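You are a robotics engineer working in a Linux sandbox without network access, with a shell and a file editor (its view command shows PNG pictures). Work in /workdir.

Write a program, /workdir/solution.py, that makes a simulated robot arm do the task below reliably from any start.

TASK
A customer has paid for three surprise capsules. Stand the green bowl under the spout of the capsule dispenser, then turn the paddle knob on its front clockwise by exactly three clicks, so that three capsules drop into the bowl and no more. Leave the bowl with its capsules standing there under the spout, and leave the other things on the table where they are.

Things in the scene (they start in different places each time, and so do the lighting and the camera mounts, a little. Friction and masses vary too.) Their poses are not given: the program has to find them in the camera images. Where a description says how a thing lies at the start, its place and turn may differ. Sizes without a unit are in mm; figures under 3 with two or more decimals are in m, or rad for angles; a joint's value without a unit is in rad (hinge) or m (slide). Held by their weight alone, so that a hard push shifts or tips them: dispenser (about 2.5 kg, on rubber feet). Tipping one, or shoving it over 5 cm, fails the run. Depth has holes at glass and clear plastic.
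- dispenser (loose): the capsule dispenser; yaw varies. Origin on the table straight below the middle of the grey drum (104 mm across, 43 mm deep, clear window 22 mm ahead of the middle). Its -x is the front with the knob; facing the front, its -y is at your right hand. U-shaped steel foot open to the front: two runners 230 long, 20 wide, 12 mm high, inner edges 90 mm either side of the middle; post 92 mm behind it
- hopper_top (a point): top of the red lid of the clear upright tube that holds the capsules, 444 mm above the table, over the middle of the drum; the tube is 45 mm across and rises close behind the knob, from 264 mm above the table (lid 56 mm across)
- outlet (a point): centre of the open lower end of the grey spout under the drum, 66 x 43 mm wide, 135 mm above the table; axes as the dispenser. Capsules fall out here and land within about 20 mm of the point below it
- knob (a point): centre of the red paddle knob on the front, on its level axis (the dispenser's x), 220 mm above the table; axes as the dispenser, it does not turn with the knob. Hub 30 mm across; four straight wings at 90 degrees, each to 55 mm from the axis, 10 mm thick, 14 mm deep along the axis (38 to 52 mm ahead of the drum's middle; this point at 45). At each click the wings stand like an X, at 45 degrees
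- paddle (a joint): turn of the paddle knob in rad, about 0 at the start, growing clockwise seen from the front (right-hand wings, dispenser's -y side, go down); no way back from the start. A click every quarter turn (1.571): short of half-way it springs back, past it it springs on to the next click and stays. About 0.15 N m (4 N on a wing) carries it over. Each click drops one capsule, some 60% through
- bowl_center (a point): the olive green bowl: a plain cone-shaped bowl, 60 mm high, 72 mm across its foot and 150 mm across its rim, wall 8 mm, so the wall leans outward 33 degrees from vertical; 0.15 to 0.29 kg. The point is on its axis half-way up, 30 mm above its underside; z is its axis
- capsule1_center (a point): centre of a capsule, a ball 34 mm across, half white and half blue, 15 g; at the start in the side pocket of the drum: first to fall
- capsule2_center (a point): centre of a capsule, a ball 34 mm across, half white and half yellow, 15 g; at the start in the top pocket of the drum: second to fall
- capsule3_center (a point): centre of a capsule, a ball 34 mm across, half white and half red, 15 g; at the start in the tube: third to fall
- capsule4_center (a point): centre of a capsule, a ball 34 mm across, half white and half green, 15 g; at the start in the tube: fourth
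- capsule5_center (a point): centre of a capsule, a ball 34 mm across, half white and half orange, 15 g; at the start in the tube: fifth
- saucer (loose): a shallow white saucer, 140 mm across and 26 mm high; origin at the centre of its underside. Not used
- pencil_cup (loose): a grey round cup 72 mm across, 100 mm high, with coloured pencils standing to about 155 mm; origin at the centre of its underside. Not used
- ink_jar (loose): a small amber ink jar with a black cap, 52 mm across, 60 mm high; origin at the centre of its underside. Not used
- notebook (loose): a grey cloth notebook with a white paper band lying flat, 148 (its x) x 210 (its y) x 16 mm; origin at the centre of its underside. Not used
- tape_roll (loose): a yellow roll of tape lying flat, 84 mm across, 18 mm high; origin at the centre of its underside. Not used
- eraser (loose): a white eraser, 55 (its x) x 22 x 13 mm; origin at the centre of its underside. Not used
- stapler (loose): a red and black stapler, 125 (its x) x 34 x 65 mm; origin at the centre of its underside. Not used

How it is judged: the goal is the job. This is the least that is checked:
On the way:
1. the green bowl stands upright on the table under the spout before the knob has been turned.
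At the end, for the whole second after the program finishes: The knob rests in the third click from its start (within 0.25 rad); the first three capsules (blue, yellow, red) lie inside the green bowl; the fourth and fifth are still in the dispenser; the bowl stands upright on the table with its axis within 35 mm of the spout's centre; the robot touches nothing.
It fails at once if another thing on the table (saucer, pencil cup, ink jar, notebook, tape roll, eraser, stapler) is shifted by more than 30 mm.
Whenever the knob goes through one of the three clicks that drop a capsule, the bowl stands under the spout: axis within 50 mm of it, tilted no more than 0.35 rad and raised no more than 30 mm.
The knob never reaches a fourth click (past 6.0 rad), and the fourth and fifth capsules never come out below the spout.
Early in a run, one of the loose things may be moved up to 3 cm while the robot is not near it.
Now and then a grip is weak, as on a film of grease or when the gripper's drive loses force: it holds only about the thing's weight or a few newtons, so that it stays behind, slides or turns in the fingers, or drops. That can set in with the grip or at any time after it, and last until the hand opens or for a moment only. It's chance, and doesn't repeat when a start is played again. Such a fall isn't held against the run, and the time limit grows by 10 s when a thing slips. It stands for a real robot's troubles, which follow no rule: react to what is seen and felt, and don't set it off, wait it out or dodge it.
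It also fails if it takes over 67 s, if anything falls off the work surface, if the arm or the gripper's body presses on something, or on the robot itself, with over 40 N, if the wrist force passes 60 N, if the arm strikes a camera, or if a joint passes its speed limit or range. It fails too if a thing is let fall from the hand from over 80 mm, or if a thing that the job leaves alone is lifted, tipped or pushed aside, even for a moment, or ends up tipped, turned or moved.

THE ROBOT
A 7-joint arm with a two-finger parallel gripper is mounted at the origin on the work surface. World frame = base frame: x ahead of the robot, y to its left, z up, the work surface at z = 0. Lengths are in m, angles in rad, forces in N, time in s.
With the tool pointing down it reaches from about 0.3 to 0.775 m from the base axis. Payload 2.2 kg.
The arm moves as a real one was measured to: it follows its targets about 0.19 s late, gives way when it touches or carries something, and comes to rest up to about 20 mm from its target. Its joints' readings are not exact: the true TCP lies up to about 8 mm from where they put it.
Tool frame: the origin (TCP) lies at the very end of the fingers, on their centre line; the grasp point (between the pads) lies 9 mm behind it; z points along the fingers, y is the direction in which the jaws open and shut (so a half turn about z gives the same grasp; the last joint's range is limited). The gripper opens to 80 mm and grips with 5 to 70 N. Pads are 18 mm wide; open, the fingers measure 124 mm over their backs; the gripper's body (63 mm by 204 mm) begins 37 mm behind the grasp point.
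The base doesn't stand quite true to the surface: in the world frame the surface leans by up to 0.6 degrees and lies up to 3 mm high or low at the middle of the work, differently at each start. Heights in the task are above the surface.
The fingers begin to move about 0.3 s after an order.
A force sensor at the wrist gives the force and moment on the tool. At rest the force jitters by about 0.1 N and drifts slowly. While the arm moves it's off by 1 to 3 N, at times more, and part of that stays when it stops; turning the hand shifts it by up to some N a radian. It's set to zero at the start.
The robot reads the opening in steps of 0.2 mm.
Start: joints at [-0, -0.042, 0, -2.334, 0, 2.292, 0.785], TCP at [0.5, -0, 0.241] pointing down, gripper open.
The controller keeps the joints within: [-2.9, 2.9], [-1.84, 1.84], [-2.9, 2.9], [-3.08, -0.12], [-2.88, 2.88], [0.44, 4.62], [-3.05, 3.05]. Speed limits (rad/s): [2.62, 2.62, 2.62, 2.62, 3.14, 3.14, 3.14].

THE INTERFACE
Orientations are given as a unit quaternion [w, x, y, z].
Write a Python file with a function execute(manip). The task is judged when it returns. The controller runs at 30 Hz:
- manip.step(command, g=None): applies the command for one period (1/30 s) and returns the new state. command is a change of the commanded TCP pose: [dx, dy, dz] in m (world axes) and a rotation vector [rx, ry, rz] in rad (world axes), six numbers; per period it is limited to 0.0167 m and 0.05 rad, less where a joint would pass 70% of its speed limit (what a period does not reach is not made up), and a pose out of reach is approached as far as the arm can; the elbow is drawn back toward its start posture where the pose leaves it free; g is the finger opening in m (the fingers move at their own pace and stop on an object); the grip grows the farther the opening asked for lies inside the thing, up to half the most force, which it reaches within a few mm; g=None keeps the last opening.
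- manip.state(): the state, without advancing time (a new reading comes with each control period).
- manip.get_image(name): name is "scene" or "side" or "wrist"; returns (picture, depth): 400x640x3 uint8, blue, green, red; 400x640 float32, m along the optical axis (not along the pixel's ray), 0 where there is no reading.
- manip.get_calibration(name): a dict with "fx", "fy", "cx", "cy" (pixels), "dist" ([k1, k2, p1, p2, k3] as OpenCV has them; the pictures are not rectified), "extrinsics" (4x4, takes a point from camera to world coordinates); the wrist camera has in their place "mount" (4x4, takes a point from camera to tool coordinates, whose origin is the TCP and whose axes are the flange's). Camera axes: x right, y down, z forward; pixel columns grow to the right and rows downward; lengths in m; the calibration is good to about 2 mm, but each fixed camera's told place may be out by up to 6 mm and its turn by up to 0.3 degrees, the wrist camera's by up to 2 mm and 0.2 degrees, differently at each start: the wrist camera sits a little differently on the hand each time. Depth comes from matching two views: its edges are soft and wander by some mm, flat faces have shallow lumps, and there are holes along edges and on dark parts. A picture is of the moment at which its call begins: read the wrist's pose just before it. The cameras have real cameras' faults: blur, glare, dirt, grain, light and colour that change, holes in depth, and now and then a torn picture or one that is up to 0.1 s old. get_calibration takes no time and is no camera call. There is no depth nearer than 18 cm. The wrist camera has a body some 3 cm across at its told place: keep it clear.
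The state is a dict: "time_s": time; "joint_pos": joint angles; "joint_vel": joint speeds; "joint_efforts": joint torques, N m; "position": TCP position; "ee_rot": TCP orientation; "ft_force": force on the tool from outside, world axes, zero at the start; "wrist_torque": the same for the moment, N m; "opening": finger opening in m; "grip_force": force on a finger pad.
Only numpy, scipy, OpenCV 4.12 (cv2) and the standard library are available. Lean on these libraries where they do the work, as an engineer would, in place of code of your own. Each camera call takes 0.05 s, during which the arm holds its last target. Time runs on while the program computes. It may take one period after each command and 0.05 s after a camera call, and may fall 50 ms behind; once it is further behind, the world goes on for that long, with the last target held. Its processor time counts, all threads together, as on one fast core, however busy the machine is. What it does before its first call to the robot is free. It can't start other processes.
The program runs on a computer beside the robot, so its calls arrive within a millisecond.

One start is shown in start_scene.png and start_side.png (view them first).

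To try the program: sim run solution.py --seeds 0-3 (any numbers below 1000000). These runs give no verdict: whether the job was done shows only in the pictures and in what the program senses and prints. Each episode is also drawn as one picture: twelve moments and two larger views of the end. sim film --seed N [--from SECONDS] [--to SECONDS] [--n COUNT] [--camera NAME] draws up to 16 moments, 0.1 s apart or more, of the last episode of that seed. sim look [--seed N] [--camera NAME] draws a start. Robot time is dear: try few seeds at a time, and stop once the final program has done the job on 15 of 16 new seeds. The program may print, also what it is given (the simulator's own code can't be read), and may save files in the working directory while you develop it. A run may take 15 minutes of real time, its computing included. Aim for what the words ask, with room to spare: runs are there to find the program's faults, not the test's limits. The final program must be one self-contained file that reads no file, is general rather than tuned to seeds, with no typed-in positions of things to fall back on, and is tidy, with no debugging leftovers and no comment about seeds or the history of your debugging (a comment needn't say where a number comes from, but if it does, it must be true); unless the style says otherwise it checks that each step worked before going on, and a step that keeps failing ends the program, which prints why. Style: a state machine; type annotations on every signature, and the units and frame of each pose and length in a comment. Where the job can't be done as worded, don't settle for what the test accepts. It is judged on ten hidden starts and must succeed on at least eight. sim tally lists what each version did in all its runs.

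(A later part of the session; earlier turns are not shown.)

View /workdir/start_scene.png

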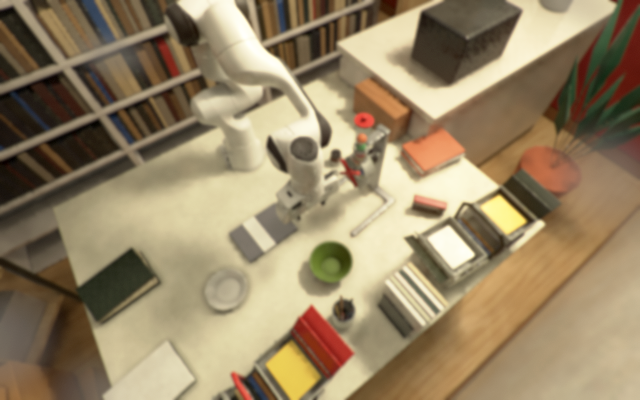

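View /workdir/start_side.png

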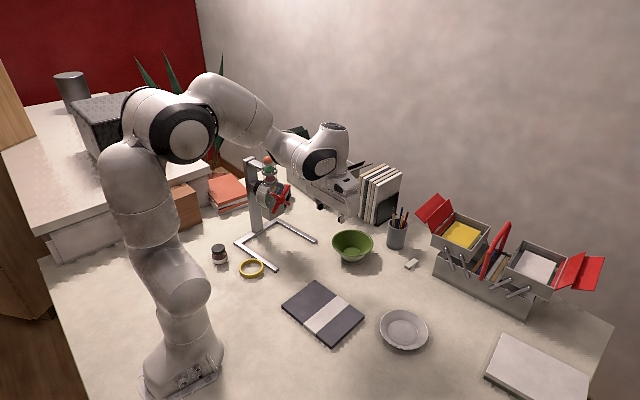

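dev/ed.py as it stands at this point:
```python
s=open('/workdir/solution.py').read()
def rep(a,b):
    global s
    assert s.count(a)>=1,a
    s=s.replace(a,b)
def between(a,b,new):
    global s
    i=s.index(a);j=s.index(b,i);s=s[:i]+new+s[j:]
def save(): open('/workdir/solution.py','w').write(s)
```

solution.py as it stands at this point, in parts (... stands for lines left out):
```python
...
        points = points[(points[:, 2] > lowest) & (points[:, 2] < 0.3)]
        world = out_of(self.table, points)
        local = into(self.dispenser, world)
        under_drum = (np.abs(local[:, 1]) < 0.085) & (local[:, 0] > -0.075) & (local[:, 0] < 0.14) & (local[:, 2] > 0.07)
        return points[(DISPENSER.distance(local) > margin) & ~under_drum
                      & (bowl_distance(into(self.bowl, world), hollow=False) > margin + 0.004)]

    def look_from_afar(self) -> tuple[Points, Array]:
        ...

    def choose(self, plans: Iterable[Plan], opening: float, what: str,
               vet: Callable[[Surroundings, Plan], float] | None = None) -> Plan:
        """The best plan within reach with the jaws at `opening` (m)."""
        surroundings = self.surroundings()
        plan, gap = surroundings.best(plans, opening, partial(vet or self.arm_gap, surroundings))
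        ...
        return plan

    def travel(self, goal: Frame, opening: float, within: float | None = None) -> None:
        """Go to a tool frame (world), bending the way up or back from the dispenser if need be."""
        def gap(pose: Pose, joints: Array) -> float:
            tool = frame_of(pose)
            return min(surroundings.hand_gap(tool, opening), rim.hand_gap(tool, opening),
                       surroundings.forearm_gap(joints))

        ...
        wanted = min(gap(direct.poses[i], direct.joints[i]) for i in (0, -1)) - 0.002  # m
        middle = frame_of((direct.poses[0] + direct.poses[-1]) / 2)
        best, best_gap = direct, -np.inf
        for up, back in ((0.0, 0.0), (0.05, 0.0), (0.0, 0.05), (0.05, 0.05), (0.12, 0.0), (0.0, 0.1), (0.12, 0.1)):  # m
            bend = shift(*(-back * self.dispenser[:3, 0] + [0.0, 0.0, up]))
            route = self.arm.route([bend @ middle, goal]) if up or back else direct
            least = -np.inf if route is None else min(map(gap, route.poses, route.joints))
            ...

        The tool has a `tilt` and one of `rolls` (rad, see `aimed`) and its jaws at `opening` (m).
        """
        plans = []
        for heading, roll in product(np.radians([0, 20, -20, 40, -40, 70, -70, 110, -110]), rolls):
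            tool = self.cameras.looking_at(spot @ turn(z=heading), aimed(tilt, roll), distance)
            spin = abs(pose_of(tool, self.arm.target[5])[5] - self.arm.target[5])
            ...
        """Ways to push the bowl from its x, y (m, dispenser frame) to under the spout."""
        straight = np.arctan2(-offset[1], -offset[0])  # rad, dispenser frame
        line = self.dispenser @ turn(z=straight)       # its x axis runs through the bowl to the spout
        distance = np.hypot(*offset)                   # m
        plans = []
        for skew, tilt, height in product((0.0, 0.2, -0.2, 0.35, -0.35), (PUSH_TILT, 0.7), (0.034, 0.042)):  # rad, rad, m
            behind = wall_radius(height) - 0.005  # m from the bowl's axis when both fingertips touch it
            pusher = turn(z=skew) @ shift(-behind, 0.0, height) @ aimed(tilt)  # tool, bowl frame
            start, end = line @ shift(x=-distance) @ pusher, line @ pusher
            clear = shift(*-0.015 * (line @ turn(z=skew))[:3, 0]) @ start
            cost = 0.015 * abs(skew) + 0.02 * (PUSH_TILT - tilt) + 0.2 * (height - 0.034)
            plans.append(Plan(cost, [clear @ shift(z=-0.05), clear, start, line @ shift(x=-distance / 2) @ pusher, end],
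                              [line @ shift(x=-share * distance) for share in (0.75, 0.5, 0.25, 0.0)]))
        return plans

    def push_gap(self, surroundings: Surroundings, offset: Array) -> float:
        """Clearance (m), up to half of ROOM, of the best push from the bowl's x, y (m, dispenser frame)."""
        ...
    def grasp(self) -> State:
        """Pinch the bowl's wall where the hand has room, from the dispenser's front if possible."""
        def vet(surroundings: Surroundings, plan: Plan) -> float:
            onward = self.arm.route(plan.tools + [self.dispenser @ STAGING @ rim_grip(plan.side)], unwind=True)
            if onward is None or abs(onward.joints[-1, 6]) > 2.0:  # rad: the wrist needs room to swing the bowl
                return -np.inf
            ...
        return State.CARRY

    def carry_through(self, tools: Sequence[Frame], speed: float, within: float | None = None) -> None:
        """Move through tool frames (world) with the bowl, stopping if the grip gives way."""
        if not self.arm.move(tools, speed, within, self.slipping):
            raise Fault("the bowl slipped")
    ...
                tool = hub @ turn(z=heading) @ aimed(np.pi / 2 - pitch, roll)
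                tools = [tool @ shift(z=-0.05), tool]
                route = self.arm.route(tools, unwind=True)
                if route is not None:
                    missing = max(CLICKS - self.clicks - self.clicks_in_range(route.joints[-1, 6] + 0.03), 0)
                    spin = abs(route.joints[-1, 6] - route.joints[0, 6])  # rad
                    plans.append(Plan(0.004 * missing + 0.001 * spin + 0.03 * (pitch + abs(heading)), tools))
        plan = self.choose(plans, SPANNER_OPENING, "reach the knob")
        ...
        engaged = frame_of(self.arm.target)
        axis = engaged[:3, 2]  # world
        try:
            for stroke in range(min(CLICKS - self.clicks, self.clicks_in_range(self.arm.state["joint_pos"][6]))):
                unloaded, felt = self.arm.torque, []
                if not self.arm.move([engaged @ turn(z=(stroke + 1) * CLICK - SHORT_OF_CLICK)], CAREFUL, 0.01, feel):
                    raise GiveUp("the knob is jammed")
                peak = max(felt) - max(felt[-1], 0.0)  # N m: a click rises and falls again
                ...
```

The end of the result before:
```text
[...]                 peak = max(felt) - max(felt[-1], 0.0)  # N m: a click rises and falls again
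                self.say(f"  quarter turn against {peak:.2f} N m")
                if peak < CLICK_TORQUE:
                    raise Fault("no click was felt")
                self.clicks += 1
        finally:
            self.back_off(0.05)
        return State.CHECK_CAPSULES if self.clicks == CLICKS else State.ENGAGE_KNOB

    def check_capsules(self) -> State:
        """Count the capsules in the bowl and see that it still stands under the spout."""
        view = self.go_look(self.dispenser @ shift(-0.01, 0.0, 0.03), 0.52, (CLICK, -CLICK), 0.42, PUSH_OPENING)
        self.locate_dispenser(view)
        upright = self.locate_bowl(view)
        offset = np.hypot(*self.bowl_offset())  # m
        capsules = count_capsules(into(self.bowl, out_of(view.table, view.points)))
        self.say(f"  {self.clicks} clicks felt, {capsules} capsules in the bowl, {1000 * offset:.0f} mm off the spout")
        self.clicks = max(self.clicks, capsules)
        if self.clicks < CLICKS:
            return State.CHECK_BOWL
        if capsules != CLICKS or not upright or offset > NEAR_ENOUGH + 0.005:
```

```bash
cd /workdir/dev; python3 - <<'E'
from ed import *
between('''            onward = self.arm.route(plan.tools''','''        plans = []
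        for heading, side, slant''','''            for swing in (0.0, -0.5, 0.5):  # rad
                waiting = self.dispenser @ STAGING @ turn(z=swing) @ rim_grip(plan.side)
                onward = self.arm.route(plan.tools + [waiting], unwind=True)
                if onward is not None and abs(onward.joints[-1, 6]) < 2.0:  # rad: leaves room to swing the bowl
                    return self.arm_gap(surroundings, plan)
            return -np.inf

''')
between('''                if route is not None:
                    missing''','''                    spin = abs(route''','''                strokes = 0 if route is None else self.clicks_in_range(route.joints[-1, 6] + 0.03)
                if strokes > 0:
                    missing = max(CLICKS - self.clicks - strokes, 0)
''')
rep('''        try:
            for stroke in range(min(CLICKS - self.clicks, self.clicks_in_range(self.arm.state["joint_pos"][6]))):
''','''        strokes = min(CLICKS - self.clicks, self.clicks_in_range(self.arm.state["joint_pos"][6]))
        try:
            if strokes < 1:
                raise Fault("the wrist has no room to turn")
            for stroke in range(strokes):
''')
rep('''        under_drum = (np.abs(local[:, 1]) < 0.085) & (local[:, 0] > -0.075) & (local[:, 0] < 0.14) & (local[:, 2] > 0.07)
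        return points[(DISPENSER.distance(local) > margin) & ~under_drum
''','''        own_space = (np.abs(local[:, 0] - 0.03) < 0.11) & (np.abs(local[:, 1]) < 0.085) & (local[:, 2] > 0.07)
        return points[(DISPENSER.distance(local) > margin) & ~own_space
''')
rep('''        for skew, tilt, height in product((0.0, 0.2, -0.2, 0.35, -0.35), (PUSH_TILT, 0.7), (0.034, 0.042)):  # rad, rad, m
''','''        for skew, tilt, height in product((0.0, 0.2, -0.2, 0.35, -0.35), (PUSH_TILT, 0.7),  # rad, rad
                                          (0.034, 0.042)):  # m above the table
''')
rep('''            start, end = line @ shift(x=-distance) @ pusher, line @ pusher
            clear = shift(*-0.015 * (line @ turn(z=skew))[:3, 0]) @ start
''','''            stroke = [bowl @ pusher for bowl in bowls[::2]]
            clear = shift(*-0.015 * (line @ turn(z=skew))[:3, 0]) @ stroke[0]
''')
between('''            plans.append(Plan(cost, [clear @ shift(z=-0.05)''','''        return plans
''','''            plans.append(Plan(cost, [clear @ shift(z=-0.05), clear, *stroke], bowls[1:]))
''')
rep('''        distance = np.hypot(*offset)                   # m
''','''        bowls = [line @ shift(x=x) for x in np.linspace(-np.hypot(*offset), 0.0, 5)]  # world, on the way
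''')
rep('''        for up, back in ((0.0, 0.0), (0.05, 0.0), (0.0, 0.05), (0.05, 0.05), (0.12, 0.0), (0.0, 0.1), (0.12, 0.1)):  # m
''','''        for up, back in ((0, 0), (0.05, 0), (0, 0.05), (0.05, 0.05), (0.12, 0), (0, 0.1), (0.12, 0.1)):  # m
''')
rep('''        """The best plan within reach with the jaws at `opening` (m)."""''','''        """The best plan within reach with the jaws at `opening` (m); `vet` gives a further clearance (m)."""''')
rep('''        """Go to a tool frame (world), bending the way up or back from the dispenser if need be."""''','''        """Go to a tool frame (world), bending the way up or back from the dispenser if need be.

        The jaws go to `opening` (m) on the way; for `within` (m) see `Arm.follow`.
        """''')
rep('''        """Move through tool frames (world) with the bowl, stopping if the grip gives way."""''','''        """Carry the bowl through tool frames (world) at `speed` (m/s), to `within` (m); stop if it slips."""''')
save()
E
cd ..; awk 'length>120{print FILENAME": "FNR": "length}' solution.py; sed -n '1,/^# -* perception/p' solution.py
```

```bash
cd /workdir; sed -n '/^# -* perception/,/^# -* state machine/p' solution.py; tail -18 solution.py; cd dev; OMP_NUM_THREADS=1 OPENBLAS_NUM_THREADS=1 python3 mock.py 208 224 | cut -c1-200
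```

```text
"""Stand the green bowl under the capsule dispenser's spout, then turn the knob three clicks.

The bowl is carried by its rim and set down just short of the spout, because the gripper's
body does not fit under it, and is pushed the rest of the way with both fingertips.  The knob
is turned with the open fingers as a two-pin spanner, and the clicks are counted by their torque.

Units are m, rad, N and s throughout.  Frames:
  world      the robot's base: x ahead, y left, z up
  table      the world, levelled so that the table as one picture shows it is z = 0
  tool       origin at the TCP, z along the fingers, y along the jaws, wrist camera on the +x side
  dispenser  origin on the table below the spout, -x toward the knob, z up
  bowl       origin at the centre of its underside, z along its axis
"""
from __future__ import annotations

from collections import deque
from contextlib import suppress
from dataclasses import dataclass, field
from enum import Enum, auto
from functools import cache, partial
from itertools import product
from operator import attrgetter
from typing import Any, Callable, Iterable, Sequence

import cv2
import numpy as np
from scipy import ndimage
from scipy.optimize import least_squares
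from scipy.spatial import cKDTree
from scipy.spatial.distance import cdist
from scipy.spatial.transform import Rotation

Array = np.ndarray
Frame = np.ndarray   # 4x4 rigid transform, m; it maps into the world unless said otherwise
Pose = np.ndarray    # tool in the world: x, y, z (m), lean from straight down (rotation vector
#                      x, y, rad), spin about the vertical before leaning (rad, not wrapped)
Points = np.ndarray  # N x 3, m


class Fault(Exception):
    """A step did not work; it may be tried again."""


class GiveUp(Exception):
    """The job cannot be finished."""


# ---------------------------------------------------------------------------------- geometry

POINT_DOWN = np.diag([1.0, -1.0, -1.0, 1.0])  # tool frame pointing straight down, in the world


def shift(x: float = 0.0, y: float = 0.0, z: float = 0.0) -> Frame:
    """Translation, m."""
    frame = np.eye(4)
    frame[:3, 3] = x, y, z
    return frame


def turn(x: float = 0.0, y: float = 0.0, z: float = 0.0) -> Frame:
    """Rotation by a rotation vector, rad."""
    frame = np.eye(4)
    frame[:3, :3] = cv2.Rodrigues(np.array([x, y, z], float))[0]
    return frame


def out_of(frame: Frame, points: Points) -> Points:
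    """Points (m) given in `frame`, expressed in its parent."""
    return points @ frame[:3, :3].T + frame[:3, 3]


def into(frame: Frame, points: Points) -> Points:
    """Points (m) given in the parent of `frame`, expressed in `frame`."""
    return (points - frame[:3, 3]) @ frame[:3, :3]


def twist(start: Frame, goal: Frame) -> Array:
    """Translation (m) and rotation vector (rad), world axes, that take `start` to `goal`."""
    rotation = cv2.Rodrigues(goal[:3, :3] @ start[:3, :3].T)[0][:, 0]
    return np.concatenate([goal[:3, 3] - start[:3, 3], rotation])


def displaced(frame: Frame, change: Array) -> Frame:
    """`frame` moved by a translation (m) and turned about its origin (rad), world axes."""
    result = turn(*change[3:]) @ frame
    result[:3, 3] = frame[:3, 3] + change[:3]
    return result


def wrapped(angle: float) -> float:
    """The same angle within half a turn of zero, rad."""
    return (angle + np.pi) % (2 * np.pi) - np.pi


def yaw_of(frame: Frame) -> float:
    """Heading of the frame's x axis in its parent, rad."""
    return float(np.arctan2(frame[1, 0], frame[0, 0]))


def tilt_of(frame: Frame) -> float:
    """Angle between the frame's z axis and its parent's, rad."""
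    return float(np.arccos(np.clip(frame[2, 2], -1.0, 1.0)))


def aimed(tilt: float, roll: float = 0.0) -> Frame:
    """Tool pointing `tilt` (rad) from down toward +x, rolled (rad) from camera uppermost."""
    return turn(y=-tilt) @ POINT_DOWN @ turn(z=roll)


def frame_of(pose: Pose) -> Frame:
    """The tool frame, in the world, of a pose."""
    return shift(*pose[:3]) @ turn(pose[3], pose[4]) @ turn(z=pose[5]) @ POINT_DOWN


def pose_of(tool: Frame, near_spin: float) -> Pose:
    """The pose of a tool frame in the world, with the spin nearest to `near_spin` (rad)."""
    axis = np.array([tool[1, 2], -tool[0, 2]])
    lean = axis / max(np.linalg.norm(axis), 1e-9) * (np.pi - tilt_of(tool))
    spin = yaw_of(turn(*-lean) @ tool)
    return np.array([*tool[:3, 3], *lean, near_spin + wrapped(spin - near_spin)])


def densified(poses: Sequence[Pose]) -> Array:
    """The same polyline of poses in steps of at most 25 mm and 0.12 rad."""
    result = [poses[0]]
    for a, b in zip(poses, poses[1:]):
        count = max(np.linalg.norm(b[:3] - a[:3]) / 0.025, np.linalg.norm(b[3:] - a[3:]) / 0.12)
        result.extend(np.linspace(a, b, int(count) + 2)[1:])
    return np.array(result)


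def thinned(points: Points, most: int) -> Points:
    """At most `most` of the points, evenly drawn."""
    return points[::len(points) // most + 1]


def voxelled(points: Points, size: float, least: int = 1) -> Points:
    """One point for each cube of edge `size` (m) that holds at least `least` points."""
    cells = np.floor(points / size).astype(np.int64) @ np.array([1 << 40, 1 << 20, 1])
    _, first, count = np.unique(cells, return_index=True, return_counts=True)
    return points[first[count >= least]]


# ------------------------------------------------------------------------------------ shapes

@dataclass(frozen=True)
class Solid:
    """A box, or a cylinder along `axis`; centre and half sizes in m, in its owner's frame."""
    centre: tuple[float, float, float]
    half: tuple[float, float, float]
    axis: int | None = None
    roll: float = 0.0  # rad, about the owner's x axis

    def surface(self, spacing: float) -> Points:
        """Points on the surface, about `spacing` (m) apart, in the owner's frame."""
        ticks = [np.linspace(-1.0, 1.0, int(2 * h / spacing) + 2) for h in self.half]
        unit = np.array(list(product(*ticks)))
        unit = unit[np.abs(unit).max(axis=1) == 1.0]
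        if self.axis is not None:
            across = [i for i in range(3) if i != self.axis]
            radius = np.linalg.norm(unit[:, across], axis=1, keepdims=True)
            unit[:, across] /= np.maximum(radius, 1.0)
        return out_of(shift(*self.centre) @ turn(x=self.roll), unit * self.half)


class Shape:
    """Several solids in one frame."""

    def __init__(self, *solids: Solid) -> None:
        self.solids = solids
        axes = np.array([turn(x=solid.roll)[:3, :3] for solid in solids])
        self.axes = axes.transpose(2, 0, 1).reshape(-1, 3)  # x axes of all the solids, then y, then z
        self.centres = np.einsum("si,sij->js", [solid.centre for solid in solids], axes)[..., None]  # m
        self.halves = np.array([solid.half for solid in solids]).T[..., None]  # m
        self.cylinders = [(n, (solid.axis + 1) % 3, (solid.axis + 2) % 3)
                          for n, solid in enumerate(solids) if solid.axis is not None]

    def distance(self, points: Points) -> Array:
        """Signed distance (m) of points (m) given in the shape's frame; negative inside."""
        local = np.abs((self.axes @ points.T).reshape(3, len(self.solids), len(points)) - self.centres)
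        for n, i, j in self.cylinders:
            local[i, n], local[j, n] = np.sqrt(local[i, n] ** 2 + local[j, n] ** 2), -1.0
        excess = local - self.halves
        outside = np.sqrt((np.maximum(excess, 0.0) ** 2).sum(axis=0))
        return (outside + np.minimum(excess.max(axis=0), 0.0)).min(axis=0)

    def surface(self, spacing: float) -> Points:
        """Points (m) on the solids, about `spacing` (m) apart, in the shape's frame."""
        return np.vstack([solid.surface(spacing) for solid in self.solids])


KNOB_HEIGHT = 0.220  # m, dispenser frame
LID_HEIGHT = 0.430   # m, dispenser frame: the flat of the lid, below its small handle
KNOB = Shape(  # dispenser frame, m, standing at a click
    Solid((-0.045, 0.0, KNOB_HEIGHT), (0.007, 0.055, 0.005), roll=np.pi / 4),
    Solid((-0.045, 0.0, KNOB_HEIGHT), (0.007, 0.055, 0.005), roll=-np.pi / 4),
    Solid((-0.045, 0.0, KNOB_HEIGHT), (0.009, 0.015, 0.015), axis=0),
)
DISPENSER = Shape(  # dispenser frame, m
    *KNOB.solids,
    Solid((0.0, 0.100, 0.006), (0.115, 0.010, 0.006)),              # runners
    Solid((0.0, -0.100, 0.006), (0.115, 0.010, 0.006)),
    Solid((0.102, 0.0, 0.006), (0.013, 0.110, 0.006)),              # back of the foot
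    Solid((0.102, 0.0, 0.163), (0.010, 0.022, 0.163)),              # post
    Solid((0.0, 0.0, 0.160), (0.0215, 0.033, 0.025)),               # spout
    Solid((0.0, 0.0, KNOB_HEIGHT), (0.0215, 0.052, 0.052), axis=0),  # drum
    Solid((0.0, 0.0, 0.345), (0.0225, 0.0225, 0.081), axis=2),      # tube
    Solid((0.0, 0.0, 0.270), (0.026, 0.026, 0.005), axis=2),        # collars
    Solid((0.0, 0.0, 0.313), (0.026, 0.026, 0.005), axis=2),
    Solid((0.058, 0.0, 0.314), (0.035, 0.012, 0.004)),              # bracket
    Solid((0.0, 0.0, 0.425), (0.028, 0.028, 0.005), axis=2),        # lid
)
DISPENSER_SKIN = DISPENSER.surface(0.009)  # dispenser frame, m

HAND = Shape(  # tool frame, m
    Solid((0.0, 0.0, -0.081), (0.0315, 0.102, 0.035)),        # gripper's body
    Solid((0.060, 0.008, -0.123), (0.033, 0.025, 0.047)),     # wrist camera and its bracket
    Solid((0.0, 0.0, -0.208), (0.050, 0.050, 0.092), axis=2),  # wrist
)
HAND_CORNERS = HAND.surface(1.0)  # tool frame, m
FOREARM = np.array([(0.0, 0.0, -0.38), (0.0, 0.0, -0.30), (0.0, 0.0, -0.22), (0.0, 0.05, -0.15),
                    (0.0, 0.065, -0.075), (0.0, 0.07, 0.0), (0.0, 0.0, 0.0)])  # m, joint 5's frame
FOREARM_RADIUS = 0.068  # m, of the balls at those points
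BASE_SKIN = Solid((0.0, 0.0, 0.2), (0.095, 0.095, 0.2), axis=2).surface(0.03)  # world, m
PAD_DEPTH = 0.009  # m, tool frame: from the TCP back to the middle of the pads


@cache
def whole_hand(opening: float) -> Shape:
    """The hand and its fingers at an opening (m), tool frame: a slim tip and a thicker root each."""
    return Shape(*HAND.solids, *(solid for side in (-1, 1) for solid in (
        Solid((0.0, side * (opening / 2 + 0.006), -0.010), (0.009, 0.006, 0.010)),
        Solid((0.0, side * (opening / 2 + 0.011), -0.033), (0.010, 0.011, 0.013)))))


FOOT_RADIUS, RIM_RADIUS, BOWL_HEIGHT, BOWL_WALL = 0.036, 0.075, 0.060, 0.008  # m, bowl frame
WALL_LEAN = float(np.arctan2(RIM_RADIUS - FOOT_RADIUS, BOWL_HEIGHT))  # rad from the bowl's axis
RIM_SKIN = Solid((0.0, 0.0, BOWL_HEIGHT), (RIM_RADIUS, RIM_RADIUS, 0.0), axis=2).surface(0.015)  # bowl frame, m
CAPSULE_RADIUS = 0.017  # m


def wall_radius(height: float | Array) -> float | Array:
    """Outer radius (m) of the bowl at a height (m, bowl frame)."""
    return FOOT_RADIUS + height * np.tan(WALL_LEAN)


def bowl_distance(points: Points, hollow: bool = True) -> Array:
    """Signed distance (m) from points in the bowl frame to the bowl, or to the bowl filled."""
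    radius, z = np.hypot(points[:, 0], points[:, 1]), points[:, 2]
    past_wall = (radius - wall_radius(z)) * np.cos(WALL_LEAN)
    filled = np.maximum.reduce([past_wall, -z, z - BOWL_HEIGHT, radius - RIM_RADIUS])
    if not hollow:
        return filled
    return np.maximum(filled, np.minimum(-past_wall - BOWL_WALL * np.cos(WALL_LEAN), z - BOWL_WALL))


def rim_grip(side: int, slant: float = 0.0) -> Frame:
    """Tool in the bowl frame, pinching the wall on the -x side.

    `side` (+1 or -1) is where the camera goes; the fingers stand `slant` (rad) steeper than the wall.
    """
    height = BOWL_HEIGHT - 0.013  # m, bowl frame: middle of the pads
    radius = wall_radius(height) - BOWL_WALL / 2
    return shift(-radius, 0.0, height) @ aimed(WALL_LEAN - slant, side * np.pi / 2) @ shift(z=PAD_DEPTH)


def rocked(slant: float) -> Frame:
    """Bowl rocked by `slant` (rad) onto the +x edge of its foot, in the frame it has when flat."""
    return shift(x=FOOT_RADIUS) @ turn(y=slant) @ shift(x=-FOOT_RADIUS)


# -------------------------------------------------------------------------------- kinematics

HOME_JOINTS = np.array([0.0, -0.042, 0.0, -2.334, 0.0, 2.292, 0.785])  # rad
JOINT_LOW = np.array([-2.9, -1.84, -2.9, -3.08, -2.88, 0.44, -3.05])   # rad
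JOINT_HIGH = np.array([2.9, 1.84, 2.9, -0.12, 2.88, 4.62, 3.05])       # rad
JOINT_SPEED = np.array([2.62, 2.62, 2.62, 2.62, 3.14, 3.14, 3.14])     # rad/s
JOINT_MARGIN = np.array([0.1, 0.1, 0.1, 0.1, 0.1, 0.3, 0.12])  # rad kept from the limits
ELBOW_STRETCH = (-1.3, -0.6)  # rad of joint 4: from comfortably bent to too straight to plan for
JOINT_FRICTION = np.array([0.004, 0.006, 0.002, 0.006, 0.010, 0.012, 0.015])  # rad a joint stays behind
ELBOW_PULL = np.array([0.0, 1.0, 0.5, 2.5, 0.55, 0.65, 0.0])  # 1/s: the controller's pull toward home
LINKS = [turn(x=bend * np.pi / 2) @ shift(x=a, z=d) for bend, a, d in (  # joint in the one before, m
    (0, 0.0, 0.333), (-1, 0.0, 0.0), (1, 0.0, 0.316), (1, 0.0825, 0.0),
    (-1, -0.0825, 0.384), (1, 0.0, 0.0), (1, 0.088, 0.0))]
TOOL_LINK = turn(z=-np.pi / 4) @ shift(z=0.2194)  # tool in the last joint's frame, m


def chain(joints: Array) -> Array:
    """World frames of the seven joints and the tool, for joint angles in rad."""
    frames = [np.eye(4)]
    for link, angle in zip(LINKS, joints):
        frames.append(frames[-1] @ link @ turn(z=angle))
    return np.array(frames[1:] + [frames[-1] @ TOOL_LINK])


def jacobian(frames: Array) -> Array:
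    """6x7 Jacobian of the TCP (m and rad, world axes) for the frames of `chain`."""
    axes = frames[:7, :3, 2]
    return np.hstack([np.cross(axes, frames[7, :3, 3] - frames[:7, :3, 3]), axes]).T


def joint_change(rates: Array, change: Array) -> Array:
    """Smallest joint change (rad) for a TCP change (m and rad, world axes), given the Jacobian."""
    return rates.T @ np.linalg.solve(rates @ rates.T + 1e-4 * np.eye(6), change)


def joint_path(joints: Array, poses: Array, margin: Array) -> Array | None:
    """Joint angles (rad) along closely spaced poses (world); None if they get within `margin` (rad) of a limit."""
    path = []
    margin = np.minimum(margin, np.minimum(joints - JOINT_LOW, JOINT_HIGH - joints) - 0.02)
    for pose in poses:
        goal = frame_of(pose)
        for _ in range(2):
            frames = chain(joints)
            rates, error = jacobian(frames), twist(frames[7], goal)
            pull = 0.06 * ELBOW_PULL * (HOME_JOINTS - joints)
            joints = joints + pull + joint_change(rates, error - rates @ pull)
        path.append(joints)
        if np.any(np.minimum(joints - JOINT_LOW, JOINT_HIGH - joints) < margin) or np.linalg.norm(error) > 0.03:
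            return None
    return np.array(path)


# --------------------------------------------------------------------------------------- arm

PERIOD = 1 / 30     # s
LAG = 0.19          # s by which the arm follows its commands
TURN_SPEED = 1.3    # rad/s
FAST, CAREFUL = 0.30, 0.08  # m/s
BUMP_FORCE = 12.0   # N of unexpected force at which any move stops


@dataclass
class Route:
    """Closely spaced tool poses (world) and the joint angles (rad) expected at each."""
    poses: Array
    joints: Array


class Arm:
    """Follows routes smoothly and trims away the offset that friction and load leave."""

    def __init__(self, manip: Any) -> None:
        self.manip = manip
        self.state: dict[str, Any] = manip.state()
        self.target = pose_of(self.tool, 0.0)  # pose the TCP should be at, world
        self.sent = self.tool                  # sum of the commands so far, world
        self.trim = np.zeros(6)                # m and rad, world axes, added to the target
        self.sliding = np.zeros(7)             # -1 to 1: the way each joint was last asked to move
        self.lead = np.zeros(6)                # m and rad, world axes, added to overcome friction
        self.targets = deque([self.target] * 9, maxlen=9)
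        self.forces = deque([self.state["ft_force"]] * 3, maxlen=3)
        self.torques = deque([self.state["wrist_torque"]] * 3, maxlen=3)
        self.jaws: float | None = None         # opening asked for, m

    @property
    def tool(self) -> Frame:
        """Tool frame in the world, as the joints read it."""
        frame = shift(*self.state["position"])
        frame[:3, :3] = Rotation.from_quat(self.state["ee_rot"], scalar_first=True).as_matrix()
        return frame

    @property
    def force(self) -> Array:
        """Smoothed force on the tool, N, world axes."""
        return np.mean(self.forces, axis=0)

    @property
    def torque(self) -> Array:
        """Smoothed moment on the tool, N m, world axes."""
        return np.mean(self.torques, axis=0)

    def tick(self, target: Pose, trimming: bool = True) -> None:
        """Command a pose (world) for one period."""
        goal = frame_of(target)
        self.targets.append(target)
        rates = jacobian(chain(self.state["joint_pos"] + LAG * self.state["joint_vel"]))
        if trimming:
            asked = joint_change(rates, twist(frame_of(self.target), goal))
            self.sliding = np.clip(self.sliding + asked / 0.003, -1.0, 1.0)
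            self.lead = rates @ (JOINT_FRICTION * self.sliding)
            past = np.array(self.targets)
            pace = np.linalg.norm((past[-1] - past[0]) * [1, 1, 1, 0.2, 0.2, 0.2]) / (8 * PERIOD)  # m/s
            due = frame_of(past[1:5].mean(axis=0))  # where the lagging arm should be by now
            self.trim += 0.10 / (1 + (pace / 0.08) ** 2) * twist(self.tool, due)
        self.target = target
        command = twist(self.sent, displaced(goal, self.trim + self.lead))
        command /= max(1.0, np.linalg.norm(command[:3]) / 0.0165, np.linalg.norm(command[3:]) / 0.0495,
                       np.max(np.abs(joint_change(rates, command)) / (0.65 * JOINT_SPEED * PERIOD)))
        self.sent = displaced(self.sent, command)
        self.state = self.manip.step(command, self.jaws)
        self.forces.append(self.state["ft_force"])
        self.torques.append(self.state["wrist_torque"])

    def hold(self, seconds: float) -> None:
        """Keep the present command."""
        for _ in range(round(seconds / PERIOD)):
            self.tick(self.target, trimming=False)

    def set_jaws(self, opening: float) -> None:
        """Ask for an opening (m) and wait until the fingers have stopped."""
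        self.jaws = opening
        self.hold(0.35)
        readings = deque(maxlen=4)
        for _ in range(45):
            self.hold(PERIOD)
            readings.append(self.state["opening"])
            if len(readings) == 4 and np.ptp(readings) < 0.0005:
                break

    def route(self, tools: Sequence[Frame], unwind: bool = False, margin: Array = JOINT_MARGIN) -> Route | None:
        """A route through tool frames (world) that keeps `margin` (rad) from the joint limits.

        With `unwind`, the hand may spin the long way round to the first frame if the wrist must.
        """
        poses = [self.target]
        for tool in tools:
            poses.append(pose_of(tool, poses[-1][5]))
        spin = poses[1][5] - poses[0][5]  # rad
        for extra in (0.0, -np.copysign(2 * np.pi, spin)) if unwind and abs(spin) > 0.5 else (0.0,):
            dense = densified([poses[0]] + [pose + [0, 0, 0, 0, 0, extra] for pose in poses[1:]])
            joints = joint_path(self.state["joint_pos"], dense, margin)
            if joints is not None:
                return Route(dense, joints)
        return None

    def move(self, tools: Sequence[Frame], speed: float, within: float | None = None,
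             stop: Callable[[], bool] | None = None) -> bool:
        """Go through tool frames (world) at `speed` (m/s); see `follow`."""
        route = self.route(tools, margin=np.zeros(7))
        if route is None:
            raise Fault("the arm cannot reach the next pose")
        return self.follow(route, speed, within, stop)

    def follow(self, route: Route, speed: float, within: float | None = None,
               stop: Callable[[], bool] | None = None) -> bool:
        """Follow a route at `speed` (m/s); False if `stop` ended the move.

        With `within` (m), wait a while for the TCP to come to rest that near the route's end.
        """
        unloaded = self.force
        targets = self.timed(route, speed)
        for count in range(len(targets) + (0 if within is None else 36)):
            self.tick(targets[min(count, len(targets) - 1)])
            bump = np.linalg.norm(self.force - unloaded) > BUMP_FORCE
            if bump or (stop is not None and stop()):
                self.halt()
                if bump:
                    raise Fault("the hand bumped into something")
                return False
            if count >= len(targets) + 3 and self.arrived(within):
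                break
        return True

    @staticmethod
    def timed(route: Route, speed: float) -> Array:
        """One pose (world) a period along a route, at `speed` (m/s) at most, with soft corners."""
        steps = np.diff(route.poses, axis=0)
        seconds = np.maximum.reduce([
            np.linalg.norm(steps[:, :3], axis=1) / speed,
            np.linalg.norm(steps[:, 3:], axis=1) / TURN_SPEED,
            (np.abs(np.diff(route.joints, axis=0)) / (0.5 * JOINT_SPEED)).max(axis=1)])
        clock = np.concatenate([[0.0], np.cumsum(seconds)])
        ramp = 5 if speed > CAREFUL else 2  # periods on either side of a corner
        times = np.arange(-ramp, clock[-1] / PERIOD + ramp + 1) * PERIOD
        poses = np.column_stack([np.interp(times, clock, column) for column in route.poses.T])
        return ndimage.uniform_filter1d(poses, 2 * ramp + 1, axis=0, mode="nearest")

    def arrived(self, within: float) -> bool:
        """Whether the TCP is nearly at rest within a distance (m) of its target."""
        error = twist(self.tool, frame_of(self.target))
        return bool(np.linalg.norm(error[:3]) < within and np.linalg.norm(error[3:]) < 8 * within
                    and np.abs(self.state["joint_vel"]).max() < 0.05)

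    def halt(self) -> None:
        """Take back the part of the command that the lagging arm has not carried out yet."""
        self.target = np.concatenate([self.state["position"], self.targets[3][3:]])
        self.hold(0.2)


# -------------------------------------------------------------------------------- perception
```

```text
# -------------------------------------------------------------------------------- perception

FIXED_CAMERAS = ("scene", "side")
WORK_REACH = (0.18, 0.95)  # m from the base axis, world: the part of the table looked at


@dataclass
class View:
    """What one camera shows of the work, without the robot."""
    points: Points  # m, table frame
    green: Array    # which of the points have the bowl's colour
    table: Frame    # the table frame in the world


class Cameras:
    """Turns pictures into levelled point clouds."""

    def __init__(self, manip: Any) -> None:
        self.manip = manip
        self.calibration = {name: manip.get_calibration(name) for name in (*FIXED_CAMERAS, "wrist")}
        self.rays: dict[str, Array] = {}  # camera frame, z = 1, for every second pixel
        pixels = np.mgrid[0:400:2, 0:640:2][::-1].reshape(2, -1).T.astype(np.float32)
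        for name, cal in self.calibration.items():
            matrix = np.array([[cal["fx"], 0, cal["cx"]], [0, cal["fy"], cal["cy"]], [0, 0, 1]])
            flat = cv2.undistortPoints(pixels[:, None], matrix, np.asarray(cal["dist"]))[:, 0]
            self.rays[name] = np.column_stack([flat, np.ones(len(flat))])
        self.mount: Frame = np.asarray(self.calibration["wrist"]["mount"])  # camera in the tool frame

    def view(self, name: str) -> View:
        """Take a picture with the named camera; the arm should be at rest."""
        state = self.manip.state()
        frames = chain(state["joint_pos"])
        picture, depth = self.manip.get_image(name)
        camera = frames[7] @ self.mount if name == "wrist" else np.asarray(self.calibration[name]["extrinsics"])
        depth = cv2.medianBlur(depth, 3)
        step = cv2.morphologyEx(depth, cv2.MORPH_GRADIENT, np.ones((3, 3), np.uint8))
        sound = ((depth > 0) & (step < 0.025 * depth))[::2, ::2].ravel()
        points = out_of(camera, self.rays[name][sound] * depth[::2, ::2].reshape(-1, 1)[sound])
        colours = cv2.blur(picture, (3, 3))[::2, ::2].reshape(-1, 3)[sound]
        reach = np.hypot(points[:, 0], points[:, 1])
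        keep = ((reach > WORK_REACH[0]) & (reach < WORK_REACH[1]) & (points[:, 0] > 0.1)
                & (points[:, 2] > -0.03) & (points[:, 2] < 0.47))
        if name != "wrist":
            keep[keep] = ~on_robot(points[keep], frames, round(state["opening"], 2))
        table = fit_table(points[keep])
        points, colours = into(table, points[keep]), colours[keep].astype(np.float32)
        white = np.maximum(np.median(colours[np.abs(points[:, 2]) < 0.004][::7], axis=0), 1.0)
        hue, saturation, _ = cv2.cvtColor((colours / white)[None], cv2.COLOR_BGR2HSV)[0].T
        green = (hue > 62) & (hue < 125) & (saturation > 0.15) & (points[:, 2] > 0.003) & (points[:, 2] < 0.16)
        return View(points, green, table)

    def looking_at(self, spot: Frame, aim: Frame, distance: float) -> Frame:
        """Tool frame (world), turned by `aim` in `spot`, whose camera faces that spot from `distance` (m)."""
        return spot @ aim @ shift(*-out_of(self.mount, np.array([0.0, 0.0, distance])))


def on_robot(points: Points, frames: Array, opening: float) -> Array:
    """Which points (m, world) lie on the robot, given its chain's world frames and its opening (m)."""
    result = np.zeros(len(points), bool)
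    raised = points[:, 2] > min(frames[7, 2, 3], out_of(frames[7], HAND_CORNERS)[:, 2].min()) - 0.02
    spine = frames[:7, :3, 3]
    spine = np.linspace(spine[:-1], spine[1:], 8).reshape(-1, 3)
    hand = whole_hand(opening).distance(into(frames[7], points[raised]))
    result[raised] = (cdist(points[raised], spine).min(axis=1) < 0.125) | (hand < 0.025)
    return result


def fit_table(points: Points) -> Frame:
    """The table frame in the world, from points (m, world) most of whose low ones lie on it."""
    low = thinned(points[points[:, 2] < 0.025], 3000)
    if len(low) < 200:
        raise Fault("the table is not in the picture")
    design = np.column_stack([low[:, :2], np.ones(len(low))])
    plane = np.array([0.0, 0.0, np.percentile(low[:, 2], 40)])
    for band in (0.010, 0.007, 0.005, 0.004, 0.003, 0.003):  # m
        near = np.abs(design @ plane - low[:, 2]) < band
        plane = np.linalg.lstsq(design[near], low[near, 2], rcond=None)[0]
    return shift(z=plane[2]) @ turn(plane[1], -plane[0])


def standing(place: Array) -> Frame:
    """Frame standing on the table at x, y (m) and yaw (rad), in the table frame."""
    return shift(place[0], place[1]) @ turn(z=place[2])


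def place_of(frame: Frame) -> Array:
    """The x, y (m) and yaw (rad) of a frame in its parent."""
    return np.array([frame[0, 3], frame[1, 3], yaw_of(frame)])


def fit_dispenser(points: Points, guess: Array, noise: float) -> tuple[Array, Points]:
    """Refine the dispenser's x, y, yaw (m, rad) on points (m) with depth `noise` (m), table frame.

    The guess may be a few cm out.  Also returns the points that fit (m, dispenser frame).
    """
    def misfit(place: Array) -> Array:
        return DISPENSER.distance(into(standing(place), near))

    raised = points[(points[:, 2] > 2 * noise + 0.003) & (np.hypot(*(points[:, :2] - guess[:2]).T) < 0.2)]
    local = into(standing(guess), raised)
    local = thinned(local[DISPENSER.distance(local) < 0.045], 250)
    slides = np.mgrid[-0.036:0.037:0.006, -0.036:0.037:0.006, 0:1].reshape(3, -1).T  # m, dispenser frame
    support = [np.exp(-(DISPENSER.distance(local - slide) / 0.004) ** 2).sum() for slide in slides]
    place = np.array([*out_of(standing(guess), slides[np.argmax(support)])[:2], guess[2]])
    for gate, scale in ((0.018, 0.005), (0.010, noise)):  # m
        near = thinned(raised[DISPENSER.distance(into(standing(place), raised)) < gate], 1200)
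        if len(near) < 30:
            raise Fault("the dispenser is not where it was expected")
        place = least_squares(misfit, place, loss="cauchy", f_scale=scale, x_scale=[1, 1, 10],
                              xtol=1e-4, max_nfev=15).x
    return place, into(standing(place), near[np.abs(misfit(place)) < 2 * noise])


def search_dispenser(points: Points) -> Array:
    """The dispenser's x, y, yaw (m, rad) in points (m) of the whole table, table frame."""
    lids = voxelled(points[np.abs(points[:, 2] - LID_HEIGHT) < 0.012], 0.004)
    best, best_count = None, 40
    for _ in range(4):
        if len(lids) < 5:
            break
        together = cdist(lids[:, :2], lids[:, :2]) < 0.045
        members = together[together.sum(axis=1).argmax()]
        centre, lids = lids[members, :2].mean(axis=0), lids[~members]
        body = thinned(points[(np.hypot(*(points[:, :2] - centre).T) < 0.13) & (points[:, 2] > 0.08)], 500)
        for yaw in np.arange(-np.pi, np.pi, 0.12):
            place = np.array([*centre, yaw])
            count = np.sum(np.abs(DISPENSER.distance(into(standing(place), body))) < 0.007)
            if count > best_count:
                best, best_count = place, count
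    if best is None:
        raise Fault("the dispenser was not found")
    return fit_dispenser(points, best, 0.004)[0]


def search_bowl(points: Points, green: Array) -> Array:
    """Rough x, y (m) of the bowl: points (m, table frame) vote for the axis of its cone.

    The green ones count most, but not alone, since glare can wash the colour out.
    """
    high = points[:, 2] > 0.028
    edges = np.arange(-0.9, 0.9, 0.005)  # m
    ring = np.exp(1j * np.linspace(0.0, 2 * np.pi, 60, endpoint=False))
    votes = np.zeros((len(edges) - 1,) * 2)
    for chosen, weight in ((high & green, 1.0), (high & ~green & (points[:, 2] < BOWL_HEIGHT + 0.005), 0.3)):
        wall = voxelled(points[chosen], 0.005)
        radius = wall_radius(np.minimum(wall[:, 2], BOWL_HEIGHT)) - BOWL_WALL
        axes = ((wall[:, 0] + 1j * wall[:, 1])[:, None] + radius[:, None] * ring).ravel()
        votes += weight * np.histogram2d(axes.real, axes.imag, (edges, edges))[0]
    votes = ndimage.uniform_filter(votes, 3)
    votes -= ndimage.uniform_filter(votes, 13)  # a flat thing spreads its votes evenly
    if votes.max() < 5:
        raise Fault("the bowl was not found")
    return edges[list(np.unravel_index(votes.argmax(), votes.shape))] + 0.0025


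def fit_bowl(points: Points, green: Array) -> Frame:
    """The bowl frame from wrist-camera points (m) around it, some of them green; table frame."""
    def frame(values: Array) -> Frame:
        return shift(*values[:3]) @ turn(*values[3:])

    def misfit(values: Array) -> Array:
        return bowl_distance(into(frame(values), near))

    def inside_misfit(values: Array) -> Array:
        local = into(frame(values), near)
        inward = wall_radius(local[:, 2]) - BOWL_WALL - np.hypot(local[:, 0], local[:, 1])
        return np.minimum(inward * np.cos(WALL_LEAN), local[:, 2] - BOWL_WALL)

    values = np.array([*search_bowl(points, green), 0.0, 0.0, 0.0])
    for residual, scale in ((inside_misfit, 0.005), (inside_misfit, 0.003), (misfit, 0.0015)):  # m; coarse to fine
        outside = bowl_distance(into(frame(values), points), hollow=False)
        near = thinned(points[outside < np.where(green, 0.05, 0.002)], 900)
        if len(near) < 200:
            raise Fault("too little of the bowl is in the picture")
        values = least_squares(residual, values, loss="cauchy", f_scale=scale,
                               x_scale=[1, 1, 1, 15, 15], xtol=1e-4, max_nfev=25).x
    if np.mean(np.abs(misfit(values)) < 0.003) < 0.6:
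        raise Fault("the thing in view is not an open bowl")
    return frame(values)


def count_capsules(points: Points) -> int:
    """How many capsules the points (m, bowl frame) show in the bowl."""
    inward = wall_radius(points[:, 2]) - np.hypot(points[:, 0], points[:, 1])
    loose = points[(inward > 0) & (points[:, 2] > 0) & (points[:, 2] < BOWL_HEIGHT + 0.01)]
    loose = voxelled(loose[bowl_distance(loose) > 0.005], 0.0025)
    centres = np.mgrid[-0.045:0.046:0.003, -0.045:0.046:0.003, 0.022:0.056:0.003].reshape(3, -1).T
    centres = centres[bowl_distance(centres) > CAPSULE_RADIUS - 0.005]
    on_shell = np.abs(cdist(centres, loose) - CAPSULE_RADIUS) < 0.0025
    count = 0
    while on_shell.sum(axis=1).max() > 45:
        best = on_shell.sum(axis=1).argmax()
        on_shell[:, np.linalg.norm(loose - centres[best], axis=1) < CAPSULE_RADIUS + 0.004] = False
        on_shell[np.linalg.norm(centres - centres[best], axis=1) < 1.5 * CAPSULE_RADIUS] = False
        count += 1
    return count


# ---------------------------------------------------------------------------------- planning

ROOM = 0.022  # m of clearance beyond which one plan is as good as another


@dataclass
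class Plan:
    """Tool frames (world) to pass through, and bowl frames (world) that must be clear as well."""
    cost: float  # m of clearance worth giving up to avoid this plan
    tools: list[Frame]
    bowls: list[Frame] = field(default_factory=list)
    side: int = 1  # where the camera is in a rim grip


class Obstacle:
    """Points (m, world) on something to keep clear of."""

    def __init__(self, points: Points) -> None:
        self.points = points
        self.tree = cKDTree(points)
        self.cache: dict[tuple[float, ...], Points] = {}

    def around(self, position: Array, radius: float) -> Points:
        """The points (m, world) within at least `radius` (m) of a position (m, world)."""
        centre = np.round(position / 0.04) * 0.04
        key = (*centre, radius)
        if key not in self.cache:
            self.cache[key] = self.points[self.tree.query_ball_point(centre, radius + 0.035)]
        return self.cache[key]

    def hand_gap(self, tool: Frame, opening: float) -> float:
        """Clearance (m) of the hand at a tool frame (world) with the jaws at `opening` (m)."""
        local = into(tool, self.around(tool[:3, 3] - 0.13 * tool[:3, 2], 0.2))
        local = local[(np.abs(local[:, 0] - 0.02) < 0.10) & (np.abs(local[:, 1]) < 0.127) & (local[:, 2] < 0.025)]
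        return float(whole_hand(opening).distance(local).min()) if len(local) else ROOM

    def bowl_gap(self, bowl: Frame) -> float:
        """Clearance (m) of the bowl at a bowl frame (world)."""
        local = into(bowl, self.around(bowl[:3, 3] + 0.03 * bowl[:3, 2], 0.11))
        return float(bowl_distance(local, hollow=False).min(initial=ROOM))


class Surroundings:
    """Clearance, up to ROOM, from the light things and from the sturdy ones, in the world frame.

    Where room is short, the light things get more of it: they must not be touched at all.
    """

    def __init__(self, table: Frame, dispenser: Frame, things: Points) -> None:
        self.table = table
        self.light = Obstacle(things)
        self.sturdy = Obstacle(np.vstack([out_of(dispenser, DISPENSER_SKIN), BASE_SKIN]))

    @staticmethod
    def weighed(light: float, sturdy: float) -> float:
        """One clearance (m) from those (m) of the light and of the sturdy things."""
        return min(ROOM, light, sturdy + np.interp(sturdy, (-0.005, 0.005, ROOM), (0.0, 0.006, 0.0)))

    def hand_gap(self, tool: Frame, opening: float) -> float:
        """Clearance (m) of the hand at a tool frame (world) with the jaws at `opening` (m)."""
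        over_table = into(self.table, out_of(tool, HAND_CORNERS))[:, 2].min()
        return self.weighed(self.light.hand_gap(tool, opening), min(over_table, self.sturdy.hand_gap(tool, opening)))

    def bowl_gap(self, bowl: Frame) -> float:
        """Clearance (m) of the bowl at a bowl frame (world), the table aside."""
        return self.weighed(self.light.bowl_gap(bowl), self.sturdy.bowl_gap(bowl))

    def forearm_gap(self, joints: Array) -> float:
        """Clearance (m) of the forearm, also from the hand, at joint angles (rad)."""
        frames = chain(joints)
        balls = out_of(frames[4], FOREARM)
        gaps = [each.tree.query(balls)[0].min() for each in (self.light, self.sturdy)]
        return min(*gaps, HAND.distance(into(frames[7], balls[:4])).min()) - FOREARM_RADIUS

    def best(self, plans: Iterable[Plan], opening: float, vet: Callable[[Plan], float],
             enough: float = ROOM) -> tuple[Plan | None, float]:
        """The plan with the most clearance for its cost, and that clearance (m), up to `enough` (m).

        The jaws are at `opening` (m).  `vet` is a slower test that gives a further clearance (m).
        """
        best, best_gap, best_score = None, -np.inf, -np.inf
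        for plan in sorted(plans, key=attrgetter("cost")):
            if enough - plan.cost <= best_score + 0.001:
                break
            tests = [partial(self.hand_gap, tool, opening) for tool in reversed(plan.tools)]
            tests[1:1] = [partial(self.bowl_gap, bowl) for bowl in reversed(plan.bowls)]
            gap = enough
            for test in tests + [partial(vet, plan)]:
                gap = min(gap, test())
                if gap < 0.0 or gap - plan.cost <= best_score + 0.001:
                    break
            else:
                best, best_gap, best_score = plan, gap, gap - plan.cost
        return best, best_gap


# ----------------------------------------------------------------------------- state machine
        capsules = count_capsules(into(self.bowl, out_of(view.table, view.points)))
        self.say(f"  {self.clicks} clicks felt, {capsules} capsules in the bowl, {1000 * offset:.0f} mm off the spout")
        self.clicks = max(self.clicks, capsules)
        if self.clicks < CLICKS:
            return State.CHECK_BOWL
        if capsules != CLICKS or not upright or offset > NEAR_ENOUGH + 0.005:
            raise Fault("the bowl does not stand under the spout with three capsules in it")
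        return State.DONE


def execute(manip: Any) -> None:
    """Do the job, or print why it could not be done."""
    job = Job(manip)
    try:
        job.run()
        job.say("done: three capsules lie in the bowl under the spout")
    except GiveUp as reason:
        job.say(f"stopped: {reason}")
208 ok t=38 d=[0.52 0.33],118 tape=[-0.09  0.2 ] lim=0.31 clip=0 eng=2 [(([-0.055,  0.   ]), (0.0), 0.3)] []
209 ok t=39 d=[0.46 0.25],110 tape=[-0.17  0.14] lim=0.17 clip=0 eng=1 [(([-0.055,  0.   ]), (0.0), 0.2)] []
210 ok t=39 d=[0.56 0.27],88 tape=[-0.09  0.17] lim=0.20 clip=0 eng=1 [(([-0.055, -0.   ]), (0.0), 0.1)] []
211 ok t=39 d=[0.5 0.2],72 tape=[-0.11  0.22] lim=0.17 clip=0 eng=1 [(([-0.055,  0.   ]), (0.0), 0.3)] []
212 ok t=40 d=[0.53 0.18],94 tape=[-0.05  0.16] lim=0.18 clip=0 eng=1 [(([-0.065,  0.015]), (-0.7), 0.6)] []
213 ok t=39 d=[0.54 0.28],87 tape=[-0.2   0.17] lim=0.23 clip=0 eng=1 [(([-0.1, -0. ]), (0.0), 0.3)] []
214 ok t=37 d=[0.42 0.21],59 tape=[-0.17 -0.02] lim=0.14 clip=0 eng=1 [(([-0.055,  0.015]), (-0.35), 0.7)] []
215 FAIL ENGAGE_KNOB failed 3 times: there is no room to reach the knob t=26 d=[0.6  0.12],135 tape=[0.21 0.16] lim=0.75 clip=0 eng=3 [(([-0.055,  0.04 ]), (-0.7), 0.9)] ['only 0 mm of room to set the
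216 ok t=36 d=[0.6  0.29],83 tape=[-0.13  0.25] lim=0.19 clip=0 eng=1 [(([-0.055, -0.   ]), (0.0), 0.1)] []
217 ok t=38 d=[0.59 0.28],113 tape=[-0.13  0.31] lim=0.12 clip=0 eng=1 [(([-0.065,  0.03 ]), (-0.35), 1.0)] ['only 9 mm of room to push the bowl']
218 ok t=39 d=[0.54 0.15],76 tape=[-0.09  0.18] lim=0.11 clip=0 eng=1 [(([-0.055, -0.   ]), (0.0), 0.2)] []
219 ok t=44 d=[0.55 0.18],120 tape=[-0.02  0.22] lim=0.38 clip=0 eng=2 [(([-0.08 ,  0.015]), (-0.7), 0.8)] ['only 10 mm of room to push the bowl']
220 ok t=47 d=[0.6  0.15],127 tape=[0.15 0.16] lim=0.38 clip=0 eng=2 [(([-0.055,  0.04 ]), (-0.7), 0.5)] ['only 0 mm of room to set the bowl down', 'only 2 mm of room to reach the knob']
221 ok t=41 d=[0.5  0.17],127 tape=[0.01 0.22] lim=0.74 clip=0 eng=2 [(([-0.065, -0.   ]), (0.0), 0.2)] []
222 ok t=37 d=[0.48 0.28],113 tape=[-0.06  0.28] lim=0.75 clip=0 eng=2 [(([-0.055, -0.   ]), (0.0), 0.3)] []
223 ok t=40 d=[0.6  0.21],109 tape=[-0.01  0.28] lim=0.75 clip=0 eng=2 [(([-0.08 ,  0.015]), (-0.35), 0.6)] []
```

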